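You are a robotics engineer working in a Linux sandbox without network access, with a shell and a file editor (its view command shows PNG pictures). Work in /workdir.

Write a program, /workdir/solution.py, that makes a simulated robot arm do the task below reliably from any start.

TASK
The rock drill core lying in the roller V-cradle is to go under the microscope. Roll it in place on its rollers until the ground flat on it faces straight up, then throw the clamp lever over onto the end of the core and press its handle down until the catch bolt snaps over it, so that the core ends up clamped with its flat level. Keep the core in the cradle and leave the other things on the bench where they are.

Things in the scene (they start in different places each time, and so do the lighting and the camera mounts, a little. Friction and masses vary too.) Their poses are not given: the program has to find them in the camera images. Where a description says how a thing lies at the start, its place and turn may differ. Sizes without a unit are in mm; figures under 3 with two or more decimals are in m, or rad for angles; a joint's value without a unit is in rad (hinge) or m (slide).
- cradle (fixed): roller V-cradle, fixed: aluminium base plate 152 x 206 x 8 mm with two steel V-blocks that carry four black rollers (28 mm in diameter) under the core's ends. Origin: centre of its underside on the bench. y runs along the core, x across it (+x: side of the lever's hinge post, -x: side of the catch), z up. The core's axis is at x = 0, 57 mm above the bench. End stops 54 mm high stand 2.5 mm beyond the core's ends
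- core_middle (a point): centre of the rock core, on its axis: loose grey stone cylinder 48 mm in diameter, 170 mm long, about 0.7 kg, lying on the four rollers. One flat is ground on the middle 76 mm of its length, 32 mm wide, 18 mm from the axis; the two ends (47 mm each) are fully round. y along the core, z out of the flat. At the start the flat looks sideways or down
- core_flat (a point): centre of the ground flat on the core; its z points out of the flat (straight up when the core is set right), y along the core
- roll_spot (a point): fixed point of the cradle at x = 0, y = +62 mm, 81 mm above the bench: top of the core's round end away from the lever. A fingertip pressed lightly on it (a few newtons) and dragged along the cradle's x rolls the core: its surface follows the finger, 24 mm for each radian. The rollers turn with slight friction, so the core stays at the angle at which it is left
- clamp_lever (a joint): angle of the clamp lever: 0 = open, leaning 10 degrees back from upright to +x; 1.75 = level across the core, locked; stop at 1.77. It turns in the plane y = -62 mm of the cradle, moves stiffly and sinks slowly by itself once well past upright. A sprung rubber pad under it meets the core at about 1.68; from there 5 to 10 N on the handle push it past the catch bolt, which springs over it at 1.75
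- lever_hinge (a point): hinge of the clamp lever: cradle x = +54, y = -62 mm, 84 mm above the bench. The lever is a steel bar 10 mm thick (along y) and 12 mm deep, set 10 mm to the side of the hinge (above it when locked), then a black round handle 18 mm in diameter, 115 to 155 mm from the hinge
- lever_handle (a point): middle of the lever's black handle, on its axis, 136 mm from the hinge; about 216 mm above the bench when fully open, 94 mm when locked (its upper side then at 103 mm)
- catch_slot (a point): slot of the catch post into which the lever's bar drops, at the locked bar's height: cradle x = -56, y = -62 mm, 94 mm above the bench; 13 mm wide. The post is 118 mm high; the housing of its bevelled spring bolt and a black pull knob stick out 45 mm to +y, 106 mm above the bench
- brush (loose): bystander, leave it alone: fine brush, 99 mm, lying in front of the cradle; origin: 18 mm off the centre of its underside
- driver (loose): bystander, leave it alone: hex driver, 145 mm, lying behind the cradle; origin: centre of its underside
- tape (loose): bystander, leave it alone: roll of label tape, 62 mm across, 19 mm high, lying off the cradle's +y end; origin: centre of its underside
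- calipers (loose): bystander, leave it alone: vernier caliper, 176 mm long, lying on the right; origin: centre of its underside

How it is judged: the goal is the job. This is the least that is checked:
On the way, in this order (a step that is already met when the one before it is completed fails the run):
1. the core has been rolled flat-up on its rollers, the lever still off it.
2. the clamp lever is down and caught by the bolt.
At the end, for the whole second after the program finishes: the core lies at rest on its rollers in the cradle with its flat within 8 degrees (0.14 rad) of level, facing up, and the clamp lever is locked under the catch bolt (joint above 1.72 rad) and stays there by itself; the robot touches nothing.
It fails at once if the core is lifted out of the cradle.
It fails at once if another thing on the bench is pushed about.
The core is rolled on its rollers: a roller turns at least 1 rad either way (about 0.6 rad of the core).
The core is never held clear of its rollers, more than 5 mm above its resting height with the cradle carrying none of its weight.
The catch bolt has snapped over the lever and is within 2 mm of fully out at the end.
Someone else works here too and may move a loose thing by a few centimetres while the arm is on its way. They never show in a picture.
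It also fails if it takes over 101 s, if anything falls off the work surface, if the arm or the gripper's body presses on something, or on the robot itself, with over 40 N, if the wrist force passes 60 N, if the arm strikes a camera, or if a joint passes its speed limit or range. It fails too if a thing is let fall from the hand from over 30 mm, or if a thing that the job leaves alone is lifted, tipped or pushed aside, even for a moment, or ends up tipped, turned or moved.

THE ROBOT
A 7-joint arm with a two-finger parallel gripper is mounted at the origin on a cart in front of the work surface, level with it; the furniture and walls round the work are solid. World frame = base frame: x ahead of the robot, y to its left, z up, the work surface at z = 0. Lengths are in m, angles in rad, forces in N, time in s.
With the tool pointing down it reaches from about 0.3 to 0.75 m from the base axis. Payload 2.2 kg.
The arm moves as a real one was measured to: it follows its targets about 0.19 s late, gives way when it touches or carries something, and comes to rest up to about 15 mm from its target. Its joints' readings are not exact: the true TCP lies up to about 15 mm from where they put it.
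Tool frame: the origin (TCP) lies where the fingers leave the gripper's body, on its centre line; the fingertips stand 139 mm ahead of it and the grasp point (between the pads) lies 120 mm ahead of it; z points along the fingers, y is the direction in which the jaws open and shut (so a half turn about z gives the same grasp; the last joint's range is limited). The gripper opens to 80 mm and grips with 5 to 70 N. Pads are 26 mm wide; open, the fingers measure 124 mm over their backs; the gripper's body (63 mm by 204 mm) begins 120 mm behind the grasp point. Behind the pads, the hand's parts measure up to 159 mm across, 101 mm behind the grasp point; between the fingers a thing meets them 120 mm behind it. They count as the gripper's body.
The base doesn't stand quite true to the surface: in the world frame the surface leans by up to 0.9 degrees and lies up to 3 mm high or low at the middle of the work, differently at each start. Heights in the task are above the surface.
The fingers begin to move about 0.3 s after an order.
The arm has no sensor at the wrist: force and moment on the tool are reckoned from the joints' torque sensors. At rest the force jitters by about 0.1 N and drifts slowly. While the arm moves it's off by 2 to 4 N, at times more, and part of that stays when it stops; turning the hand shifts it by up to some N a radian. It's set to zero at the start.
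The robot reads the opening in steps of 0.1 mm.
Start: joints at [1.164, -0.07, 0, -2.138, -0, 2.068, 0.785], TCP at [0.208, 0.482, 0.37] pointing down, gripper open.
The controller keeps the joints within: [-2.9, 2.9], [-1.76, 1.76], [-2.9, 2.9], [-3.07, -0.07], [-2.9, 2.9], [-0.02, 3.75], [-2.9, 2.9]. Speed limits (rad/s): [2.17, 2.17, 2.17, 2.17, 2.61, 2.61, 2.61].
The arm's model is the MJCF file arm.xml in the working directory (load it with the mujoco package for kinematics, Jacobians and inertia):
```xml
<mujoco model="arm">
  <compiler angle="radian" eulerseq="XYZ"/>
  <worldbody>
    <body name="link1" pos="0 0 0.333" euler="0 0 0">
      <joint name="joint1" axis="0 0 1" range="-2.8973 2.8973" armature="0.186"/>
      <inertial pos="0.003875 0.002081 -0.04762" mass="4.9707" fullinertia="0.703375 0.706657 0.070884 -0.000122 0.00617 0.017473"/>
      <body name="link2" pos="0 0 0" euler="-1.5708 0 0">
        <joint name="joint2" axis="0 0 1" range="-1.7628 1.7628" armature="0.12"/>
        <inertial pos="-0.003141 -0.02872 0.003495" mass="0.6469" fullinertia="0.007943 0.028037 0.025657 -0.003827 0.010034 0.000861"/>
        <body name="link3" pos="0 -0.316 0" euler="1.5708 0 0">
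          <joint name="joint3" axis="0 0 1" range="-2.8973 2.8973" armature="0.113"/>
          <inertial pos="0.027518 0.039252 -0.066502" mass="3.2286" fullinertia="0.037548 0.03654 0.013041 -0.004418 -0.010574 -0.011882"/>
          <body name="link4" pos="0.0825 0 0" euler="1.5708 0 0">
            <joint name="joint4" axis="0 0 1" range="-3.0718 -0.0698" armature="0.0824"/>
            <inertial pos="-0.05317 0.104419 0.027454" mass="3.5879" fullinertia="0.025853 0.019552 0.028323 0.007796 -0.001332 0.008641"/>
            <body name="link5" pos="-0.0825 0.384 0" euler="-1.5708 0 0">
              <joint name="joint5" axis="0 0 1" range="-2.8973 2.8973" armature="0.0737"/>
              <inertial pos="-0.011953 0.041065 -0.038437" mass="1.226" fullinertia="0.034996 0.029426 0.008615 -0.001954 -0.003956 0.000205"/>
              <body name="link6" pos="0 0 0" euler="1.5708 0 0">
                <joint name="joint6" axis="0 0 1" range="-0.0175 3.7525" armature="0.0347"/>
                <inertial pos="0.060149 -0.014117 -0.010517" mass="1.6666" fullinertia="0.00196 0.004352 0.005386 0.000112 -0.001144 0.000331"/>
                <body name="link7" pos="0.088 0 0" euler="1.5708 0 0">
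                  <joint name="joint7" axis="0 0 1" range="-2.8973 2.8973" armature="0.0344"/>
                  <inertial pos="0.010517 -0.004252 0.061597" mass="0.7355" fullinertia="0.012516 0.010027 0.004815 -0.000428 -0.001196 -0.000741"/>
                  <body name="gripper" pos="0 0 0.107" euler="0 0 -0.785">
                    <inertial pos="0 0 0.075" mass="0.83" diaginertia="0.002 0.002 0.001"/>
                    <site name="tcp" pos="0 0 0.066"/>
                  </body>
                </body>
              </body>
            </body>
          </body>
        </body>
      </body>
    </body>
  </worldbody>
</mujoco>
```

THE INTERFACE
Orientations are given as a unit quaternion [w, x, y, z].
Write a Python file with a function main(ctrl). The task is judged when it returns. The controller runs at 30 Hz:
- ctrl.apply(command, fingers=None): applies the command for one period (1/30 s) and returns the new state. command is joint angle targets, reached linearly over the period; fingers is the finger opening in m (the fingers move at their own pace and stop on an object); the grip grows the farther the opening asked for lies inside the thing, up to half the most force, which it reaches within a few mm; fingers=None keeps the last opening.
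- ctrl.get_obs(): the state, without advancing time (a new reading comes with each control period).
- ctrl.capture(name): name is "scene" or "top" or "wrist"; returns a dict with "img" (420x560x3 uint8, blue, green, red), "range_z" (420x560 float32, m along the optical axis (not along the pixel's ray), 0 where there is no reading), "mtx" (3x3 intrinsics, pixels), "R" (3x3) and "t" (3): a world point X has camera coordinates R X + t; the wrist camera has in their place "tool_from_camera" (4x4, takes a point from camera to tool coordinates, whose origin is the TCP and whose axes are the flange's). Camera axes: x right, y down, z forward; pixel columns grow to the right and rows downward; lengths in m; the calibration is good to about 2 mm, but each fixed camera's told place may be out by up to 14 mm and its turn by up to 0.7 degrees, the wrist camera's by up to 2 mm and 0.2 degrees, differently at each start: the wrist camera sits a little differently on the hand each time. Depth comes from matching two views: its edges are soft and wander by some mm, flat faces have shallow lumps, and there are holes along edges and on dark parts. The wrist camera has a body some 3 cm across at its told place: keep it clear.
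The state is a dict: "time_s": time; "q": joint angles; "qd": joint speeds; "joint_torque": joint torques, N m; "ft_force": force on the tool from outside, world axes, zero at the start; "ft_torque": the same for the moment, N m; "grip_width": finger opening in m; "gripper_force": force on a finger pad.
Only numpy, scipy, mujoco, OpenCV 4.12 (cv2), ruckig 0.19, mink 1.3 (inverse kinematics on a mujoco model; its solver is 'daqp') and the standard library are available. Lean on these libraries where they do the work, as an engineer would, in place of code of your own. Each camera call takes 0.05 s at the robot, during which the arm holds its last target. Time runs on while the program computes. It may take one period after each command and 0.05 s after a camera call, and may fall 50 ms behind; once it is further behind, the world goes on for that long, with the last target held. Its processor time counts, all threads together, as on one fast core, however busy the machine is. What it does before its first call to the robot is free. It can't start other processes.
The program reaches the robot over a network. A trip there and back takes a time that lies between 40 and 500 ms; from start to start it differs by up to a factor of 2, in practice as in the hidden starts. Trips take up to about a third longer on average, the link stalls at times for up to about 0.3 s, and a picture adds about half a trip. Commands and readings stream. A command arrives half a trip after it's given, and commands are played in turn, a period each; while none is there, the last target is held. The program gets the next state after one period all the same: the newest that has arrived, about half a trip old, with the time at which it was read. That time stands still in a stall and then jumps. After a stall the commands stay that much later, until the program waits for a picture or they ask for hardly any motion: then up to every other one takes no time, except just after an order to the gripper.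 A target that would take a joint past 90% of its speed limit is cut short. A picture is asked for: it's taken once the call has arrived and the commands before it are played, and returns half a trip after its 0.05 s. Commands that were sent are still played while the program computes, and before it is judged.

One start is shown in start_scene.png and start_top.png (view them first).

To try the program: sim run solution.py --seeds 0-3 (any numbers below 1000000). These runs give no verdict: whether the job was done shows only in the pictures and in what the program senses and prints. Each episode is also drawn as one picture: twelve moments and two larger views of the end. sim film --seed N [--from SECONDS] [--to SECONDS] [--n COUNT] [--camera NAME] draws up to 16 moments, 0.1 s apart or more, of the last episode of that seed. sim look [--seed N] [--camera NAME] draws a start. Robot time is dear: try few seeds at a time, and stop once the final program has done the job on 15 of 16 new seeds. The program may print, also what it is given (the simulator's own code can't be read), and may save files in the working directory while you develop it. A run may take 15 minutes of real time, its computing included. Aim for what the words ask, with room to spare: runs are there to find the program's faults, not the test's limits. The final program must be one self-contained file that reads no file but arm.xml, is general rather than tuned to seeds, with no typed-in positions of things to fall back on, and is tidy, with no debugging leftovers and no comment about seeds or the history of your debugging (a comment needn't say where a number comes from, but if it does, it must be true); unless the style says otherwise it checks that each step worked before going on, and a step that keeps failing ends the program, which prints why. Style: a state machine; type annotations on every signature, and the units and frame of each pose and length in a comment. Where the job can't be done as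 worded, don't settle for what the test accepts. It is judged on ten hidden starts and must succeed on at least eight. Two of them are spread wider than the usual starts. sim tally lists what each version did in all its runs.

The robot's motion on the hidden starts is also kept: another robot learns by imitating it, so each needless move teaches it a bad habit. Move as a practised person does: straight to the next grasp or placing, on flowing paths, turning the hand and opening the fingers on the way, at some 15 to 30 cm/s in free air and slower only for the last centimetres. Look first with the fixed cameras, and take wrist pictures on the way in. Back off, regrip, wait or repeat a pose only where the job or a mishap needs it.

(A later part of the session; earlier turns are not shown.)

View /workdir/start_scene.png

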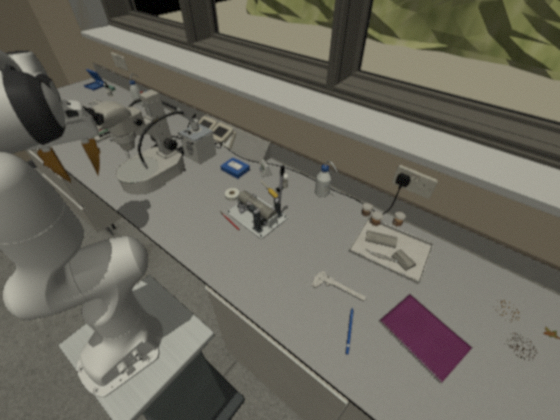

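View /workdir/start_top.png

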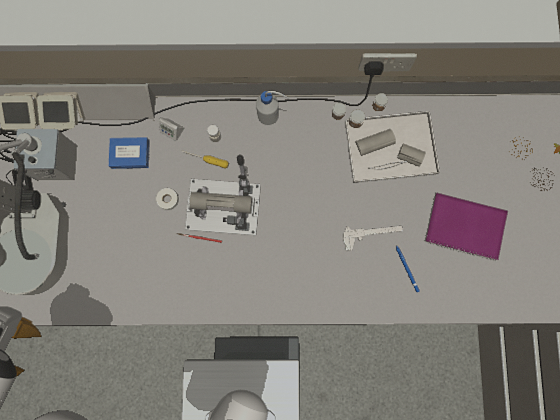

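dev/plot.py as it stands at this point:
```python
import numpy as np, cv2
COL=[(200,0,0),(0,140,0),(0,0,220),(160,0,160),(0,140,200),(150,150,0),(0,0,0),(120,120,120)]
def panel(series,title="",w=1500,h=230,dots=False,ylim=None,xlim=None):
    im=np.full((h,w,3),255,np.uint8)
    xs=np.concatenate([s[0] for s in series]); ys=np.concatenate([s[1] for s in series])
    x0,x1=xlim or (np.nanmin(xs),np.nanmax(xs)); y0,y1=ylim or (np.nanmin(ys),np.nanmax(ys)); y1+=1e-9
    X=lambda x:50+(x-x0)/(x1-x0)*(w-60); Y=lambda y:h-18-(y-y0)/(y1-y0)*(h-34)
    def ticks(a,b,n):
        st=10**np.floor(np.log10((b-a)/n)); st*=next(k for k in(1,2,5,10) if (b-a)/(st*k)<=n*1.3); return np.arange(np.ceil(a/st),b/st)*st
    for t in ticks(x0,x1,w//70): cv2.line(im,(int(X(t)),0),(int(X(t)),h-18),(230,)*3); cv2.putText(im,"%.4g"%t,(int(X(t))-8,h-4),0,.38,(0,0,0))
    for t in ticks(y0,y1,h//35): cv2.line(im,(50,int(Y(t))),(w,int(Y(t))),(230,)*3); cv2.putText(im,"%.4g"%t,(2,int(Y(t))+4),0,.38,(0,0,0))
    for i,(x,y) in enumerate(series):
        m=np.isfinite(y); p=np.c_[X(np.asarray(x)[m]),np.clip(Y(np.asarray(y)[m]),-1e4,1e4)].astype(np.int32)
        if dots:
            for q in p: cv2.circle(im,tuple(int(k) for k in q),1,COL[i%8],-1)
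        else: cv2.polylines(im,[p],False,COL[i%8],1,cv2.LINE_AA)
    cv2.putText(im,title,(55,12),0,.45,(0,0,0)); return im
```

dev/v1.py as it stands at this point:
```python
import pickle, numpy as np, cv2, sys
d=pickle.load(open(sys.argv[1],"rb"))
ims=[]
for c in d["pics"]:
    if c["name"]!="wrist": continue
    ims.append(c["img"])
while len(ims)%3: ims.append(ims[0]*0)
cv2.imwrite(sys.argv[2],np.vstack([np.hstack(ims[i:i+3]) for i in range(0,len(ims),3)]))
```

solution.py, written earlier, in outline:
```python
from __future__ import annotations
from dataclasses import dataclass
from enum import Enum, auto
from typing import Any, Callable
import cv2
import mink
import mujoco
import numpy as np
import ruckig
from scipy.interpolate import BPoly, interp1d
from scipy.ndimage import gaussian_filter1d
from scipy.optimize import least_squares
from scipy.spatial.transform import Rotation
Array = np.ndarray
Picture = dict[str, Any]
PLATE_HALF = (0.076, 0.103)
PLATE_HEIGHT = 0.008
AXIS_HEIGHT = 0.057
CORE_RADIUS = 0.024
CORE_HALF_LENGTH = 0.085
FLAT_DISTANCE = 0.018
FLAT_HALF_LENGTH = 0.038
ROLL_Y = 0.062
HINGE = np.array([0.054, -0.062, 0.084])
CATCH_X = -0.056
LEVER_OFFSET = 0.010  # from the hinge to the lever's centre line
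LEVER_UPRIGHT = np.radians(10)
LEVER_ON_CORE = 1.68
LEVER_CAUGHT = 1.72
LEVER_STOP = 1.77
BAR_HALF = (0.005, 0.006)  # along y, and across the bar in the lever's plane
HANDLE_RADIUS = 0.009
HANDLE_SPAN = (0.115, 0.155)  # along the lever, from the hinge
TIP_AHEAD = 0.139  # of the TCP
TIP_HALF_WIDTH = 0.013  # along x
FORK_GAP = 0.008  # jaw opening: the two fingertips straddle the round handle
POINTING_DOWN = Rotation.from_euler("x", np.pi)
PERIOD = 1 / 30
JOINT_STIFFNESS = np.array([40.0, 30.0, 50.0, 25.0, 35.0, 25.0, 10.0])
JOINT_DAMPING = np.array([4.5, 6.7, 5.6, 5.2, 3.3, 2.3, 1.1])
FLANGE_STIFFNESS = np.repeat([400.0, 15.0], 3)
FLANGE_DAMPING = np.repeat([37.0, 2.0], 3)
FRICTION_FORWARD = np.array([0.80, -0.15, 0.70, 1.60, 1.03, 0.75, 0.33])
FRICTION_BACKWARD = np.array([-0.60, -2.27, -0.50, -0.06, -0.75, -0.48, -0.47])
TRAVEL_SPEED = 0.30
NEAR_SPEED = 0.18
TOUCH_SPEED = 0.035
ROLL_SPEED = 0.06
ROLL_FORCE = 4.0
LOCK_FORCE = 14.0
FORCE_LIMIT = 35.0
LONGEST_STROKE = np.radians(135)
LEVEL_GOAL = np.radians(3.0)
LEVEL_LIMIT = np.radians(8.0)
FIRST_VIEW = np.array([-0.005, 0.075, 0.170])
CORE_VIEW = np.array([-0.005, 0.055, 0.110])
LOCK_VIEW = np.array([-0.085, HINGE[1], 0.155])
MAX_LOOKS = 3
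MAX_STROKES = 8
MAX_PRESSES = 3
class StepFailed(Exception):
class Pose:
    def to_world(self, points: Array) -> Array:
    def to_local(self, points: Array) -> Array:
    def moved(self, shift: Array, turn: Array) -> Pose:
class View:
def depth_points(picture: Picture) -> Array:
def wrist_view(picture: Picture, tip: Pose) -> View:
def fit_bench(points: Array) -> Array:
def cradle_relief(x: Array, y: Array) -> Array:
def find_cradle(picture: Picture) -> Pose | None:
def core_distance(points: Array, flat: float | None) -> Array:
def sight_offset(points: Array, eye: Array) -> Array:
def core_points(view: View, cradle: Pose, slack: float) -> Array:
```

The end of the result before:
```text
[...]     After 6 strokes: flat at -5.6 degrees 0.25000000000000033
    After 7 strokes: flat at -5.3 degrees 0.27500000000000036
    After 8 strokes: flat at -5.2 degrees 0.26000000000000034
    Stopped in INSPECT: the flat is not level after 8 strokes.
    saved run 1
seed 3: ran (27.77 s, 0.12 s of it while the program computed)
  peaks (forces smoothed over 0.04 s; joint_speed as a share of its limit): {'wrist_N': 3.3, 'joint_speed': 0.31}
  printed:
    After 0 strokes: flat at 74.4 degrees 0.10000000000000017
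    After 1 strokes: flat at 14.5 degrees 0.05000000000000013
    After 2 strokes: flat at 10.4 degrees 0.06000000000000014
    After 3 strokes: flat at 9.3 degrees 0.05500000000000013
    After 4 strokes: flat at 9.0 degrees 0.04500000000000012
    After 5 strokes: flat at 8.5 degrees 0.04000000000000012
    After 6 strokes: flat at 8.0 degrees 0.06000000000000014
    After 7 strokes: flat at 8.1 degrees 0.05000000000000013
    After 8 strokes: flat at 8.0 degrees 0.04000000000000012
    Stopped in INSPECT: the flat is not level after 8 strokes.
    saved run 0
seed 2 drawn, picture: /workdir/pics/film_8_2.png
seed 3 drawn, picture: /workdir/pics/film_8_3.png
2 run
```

```bash
cd /workdir; cat > dev/an.py <<'E'
import sys,pickle,time; sys.path[:0]=["dev","."]
from solution import *
from plot import *
np.set_printoptions(precision=2,suppress=True,linewidth=160)
class C:
    def get_obs(s): return {"q":np.array([1.164, -0.07, 0, -2.138, -0, 2.068, 0.785])}
arm=Arm(C())
def load(i):
    d=pickle.load(open(f"data/run_{i}.pkl","rb"))
    for c in d["pics"]:
        if c["guess"] is not None: c["g"]=Pose(c["guess"][0],Rotation.from_matrix(c["guess"][1]))
    return d
def view(c): return wrist_view(c,arm.tip_pose(c["obs"]["q"]))
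if __name__=="__main__":
    d=load(sys.argv[1]); L=d["log"]; G=lambda k:np.array([l[k] for l in L])
    t,q,T,F=G("time_s"),G("q"),G("target"),G("ft_force"); P=np.array([arm.tip_pose(x).origin for x in q])
    W=[c for c in d["pics"] if c["name"]=="wrist"]; rows=[]
    for k in map(int,sys.argv[2:]):
        a=W[k-1]["n"] if k else 0; b=W[k]["n"]; cr=W[k]["g"]; p=cr.to_local(P[a:b])*1e3; r=cr.to_local(T[a:b,:3])*1e3
        tt=t[a:b]-t[a]; n=np.arange(b-a)/30
        ds=np.arange(0,.8,.01); e=[np.mean(abs(p-np.stack([np.interp(tt-x,n,r[:,j]) for j in range(3)],1))) for x in ds]; dl=ds[np.argmin(e)]
        f=cr.rotation.inv().apply(F[a:b]-F[a+3]); fr=-cr.rotation.inv().apply(T[a:b,6:]); tt=tt-dl
        pe=cr.to_local(arm.tip_pose(W[k]["obs"]["q"]).origin)*1e3; print("delay",dl,"end err",pe-r[-1],"qd",abs(W[k]["obs"]["qd"]).max())
        err=p-np.stack([np.interp(tt,n,r[:,j]) for j in range(3)],1)
        rows.append(np.hstack([panel([(p[:,0],p[:,2]),(r[:,0],r[:,2])],"x-z",w=500,h=400),panel([(tt,err[:,j]) for j in range(3)]+[(n,(r[:,0]-r[0,0])*4/max(4,abs(r[:,0]-r[0,0]).max()))],"err xyz",w=600,h=400),panel([(tt,f[:,j]) for j in range(3)]+[(n,fr[:,2]),(n,fr[:,0])],"force",w=600,h=400)]))
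    cv2.imwrite("pics/a.png",np.vstack(rows))
E
python dev/an.py 0 0 1 2 3; python dev/v1.py data/run_0.pkl pics/b.png
```

View /workdir/pics/a.png

View /workdir/pics/b.png

```text
delay 0.32 end err [-0.24 -0.97 -0.16] qd 0.0033680048664153526
delay 0.31 end err [-0.2  -0.87  0.27] qd 0.005063615031714133
delay 0.32 end err [ 0.   -1.   -0.21] qd 0.0033680665975870643
delay 0.32 end err [-0.04 -0.96 -0.26] qd 0.0033097195388609034
```

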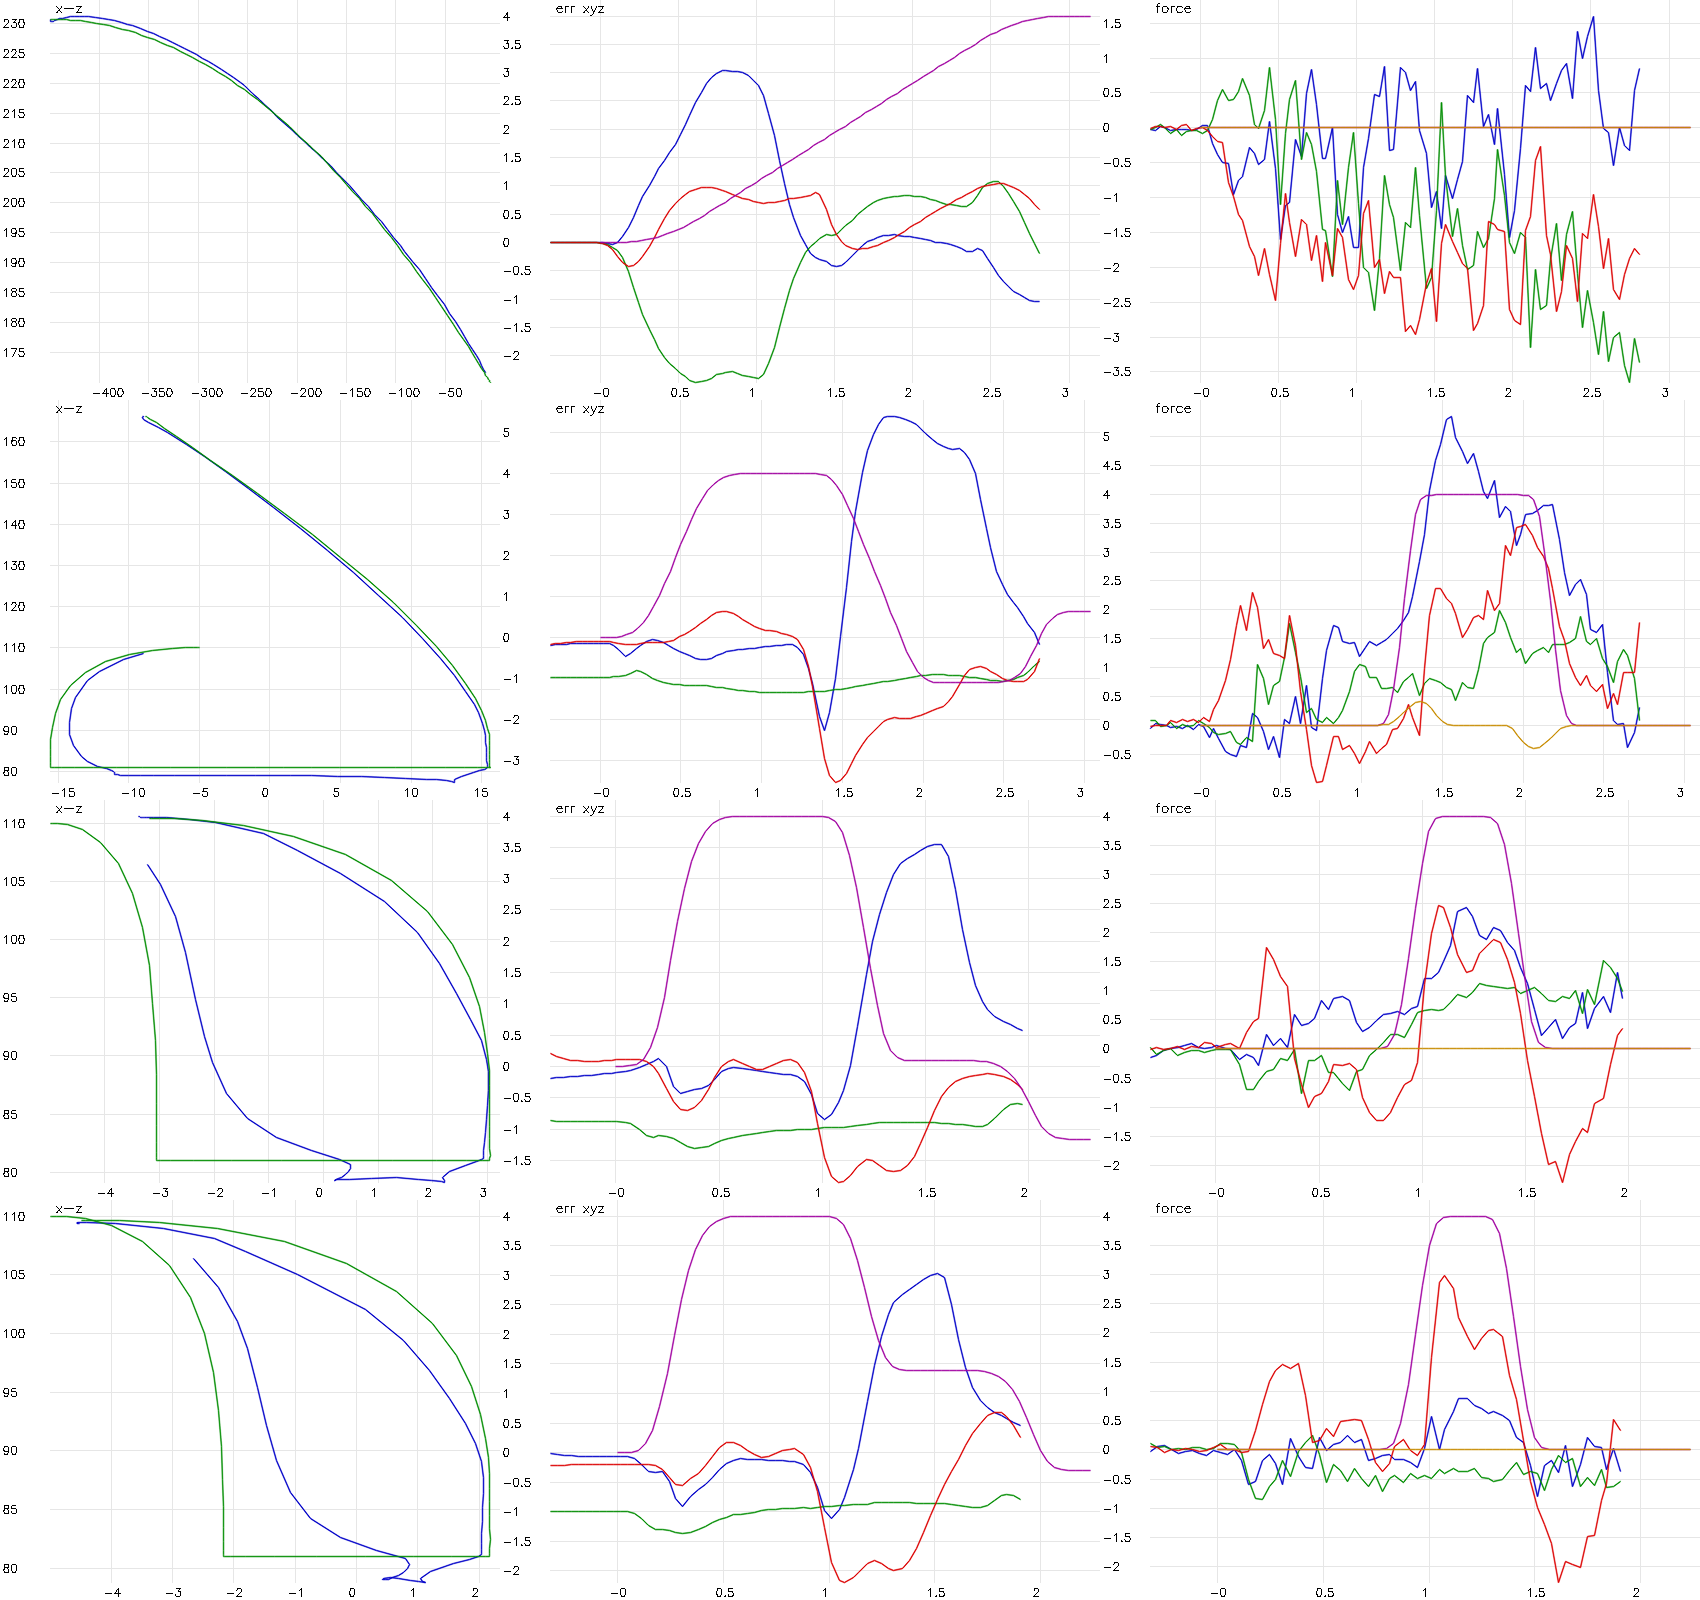

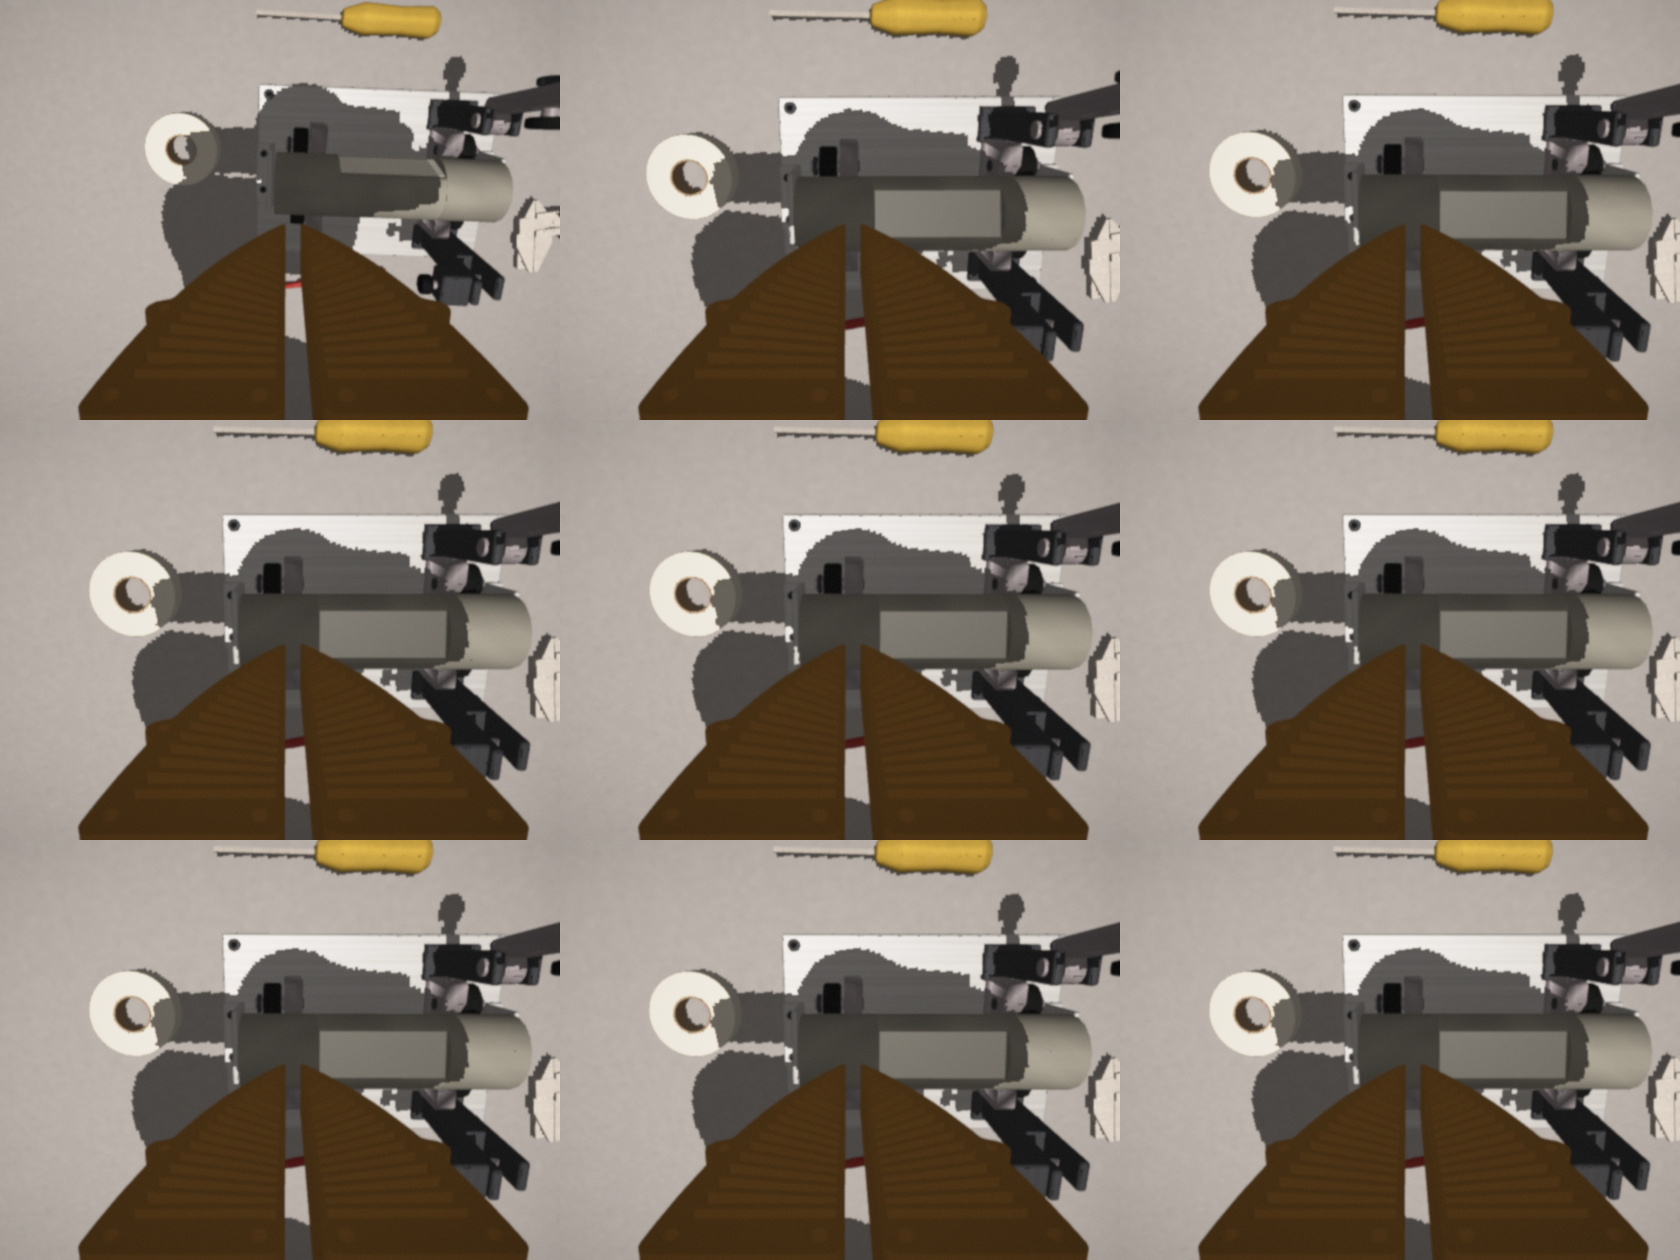

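```bash
cd /workdir; python dev/an.py 1 1 2 3; cat > dev/an2.py <<'E'
from an import *
for i in sys.argv[1:]:
    d=load(i); L=d["log"]; G=lambda k:np.array([l[k] for l in L]); q,T=G("q"),G("target"); P=np.array([arm.tip_pose(x).origin for x in q])
    W=[c for c in d["pics"] if c["name"]=="wrist"]; M=[measure_core(view(c),c["g"]) for c in W]
    for k in range(1,len(W)):
        a,b=W[k-1]["n"],W[k]["n"]; cr=W[k]["g"]
        def f(p):
            p=cr.to_local(p); r=np.clip(p[:,0],-TIP_HALF_WIDTH,TIP_HALF_WIDTH); z=p[:,2]-AXIS_HEIGHT
            return np.degrees(r/CORE_RADIUS+np.arctan2(p[:,0]-r,z)),np.hypot(p[:,0]-r,z)-CORE_RADIUS
        s,g=f(P[a:b]); sr,_=f(T[a:b,:3]); on=np.linalg.norm(T[a:b,6:],axis=1)>2
        if abs(cr.to_local(T[a:b,:3])[on,1].mean()-.062)>.01: continue
        g0=np.median(g[g<g.min()+.003]); w=np.nonzero(g<g0+.0007)[0]
        fl=[M[j] and M[j][1] and round(np.degrees(M[j][1]),1) for j in(k-1,k)]
        print(i,k,"cmd %.1f..%.1f=%.1f enc %.1f..%.1f=%.1f"%(sr[on][0],sr[on][-1],sr[on][-1]-sr[on][0],s[w[0]],s[w[-1]],s[w[-1]]-s[w[0]]),"vis",*fl,"" if None in fl else "=%.1f"%(fl[1]-fl[0]),"gap %.1f"%(g0*1e3),"dpose",cr.to_local(M[k][0].origin)*1e3)
E
python dev/an2.py 0 1
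```

View /workdir/pics/a.png

```text
delay 0.36 end err [-0.15 -1.17  0.02] qd 0.003942770391501104
delay 0.35000000000000003 end err [-0.32 -1.04  0.07] qd 0.0041739468664428805
delay 0.36 end err [-0.26 -1.04  0.07] qd 0.003146162241898792
0 1 cmd 37.2..-37.2=-74.4 enc 34.7..-26.2=-60.9 vis 74.4 14.5 =-59.9 gap -2.0 dpose [-1.68  3.2  -0.53]
0 2 cmd 7.3..-7.3=-14.5 enc 5.5..1.1=-4.4 vis 14.5 10.4 =-4.1 gap -1.4 dpose [-0.52 -0.3   0.38]
0 3 cmd 5.2..-5.2=-10.4 enc 2.9..2.0=-0.9 vis 10.4 9.3 =-1.1 gap -1.6 dpose [ 0.12  0.45 -0.01]
0 4 cmd 4.6..-4.6=-9.3 enc 2.7..2.1=-0.7 vis 9.3 9.0 =-0.3 gap -1.6 dpose [-0.14  0.02  0.01]
0 5 cmd 4.5..-4.5=-9.0 enc 2.5..2.1=-0.4 vis 9.0 8.5 =-0.5 gap -1.6 dpose [ 0.04 -0.36  0.06]
0 6 cmd 4.3..-4.3=-8.5 enc 2.3..2.0=-0.3 vis 8.5 8.0 =-0.5 gap -1.6 dpose [ 0.13 -0.1  -0.07]
0 7 cmd 4.0..-4.0=-8.0 enc 2.0..1.7=-0.4 vis 8.0 8.1 =0.1 gap -1.6 dpose [-0.14  0.15  0.04]
0 8 cmd 4.0..-4.0=-8.1 enc 1.8..1.8=-0.0 vis 8.1 8.0 =-0.1 gap -1.6 dpose [ 0.04  0.89 -0.03]
1 1 cmd -67.5..67.5=135.0 enc -65.9..54.0=119.9 vis None -9.9  gap -2.2 dpose [-1.52  1.73  0.04]
1 2 cmd -5.0..5.0=9.9 enc -5.5..-1.8=3.7 vis -9.9 -8.0 =1.9 gap 0.5 dpose [ 0.1   0.07 -0.06]
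1 3 cmd -4.0..4.0=8.0 enc -4.7..-1.7=3.0 vis -8.0 -6.4 =1.6 gap 0.5 dpose [-0.01  0.25  0.04]
1 4 cmd -3.2..3.2=6.4 enc -4.2..-2.1=2.1 vis -6.4 -6.3 =0.1 gap 0.6 dpose [-0.02 -0.43 -0.02]
1 5 cmd -3.1..3.1=6.3 enc -3.8..-1.7=2.2 vis -6.3 -5.9 =0.4 gap 0.6 dpose [-0.05  0.34  0.03]
1 6 cmd -2.9..2.9=5.9 enc -3.9..-1.9=2.1 vis -5.9 -5.6 =0.3 gap 0.7 dpose [-0.12 -0.31 -0.07]
1 7 cmd -2.8..2.8=5.6 enc -3.6..-1.5=2.1 vis -5.6 -5.3 =0.3 gap 0.7 dpose [0.1  0.18 0.02]
1 8 cmd -2.7..2.7=5.3 enc -3.6..-2.0=1.6 vis -5.3 -5.2 =0.1 gap 0.6 dpose [-0.1   0.09  0.07]
```

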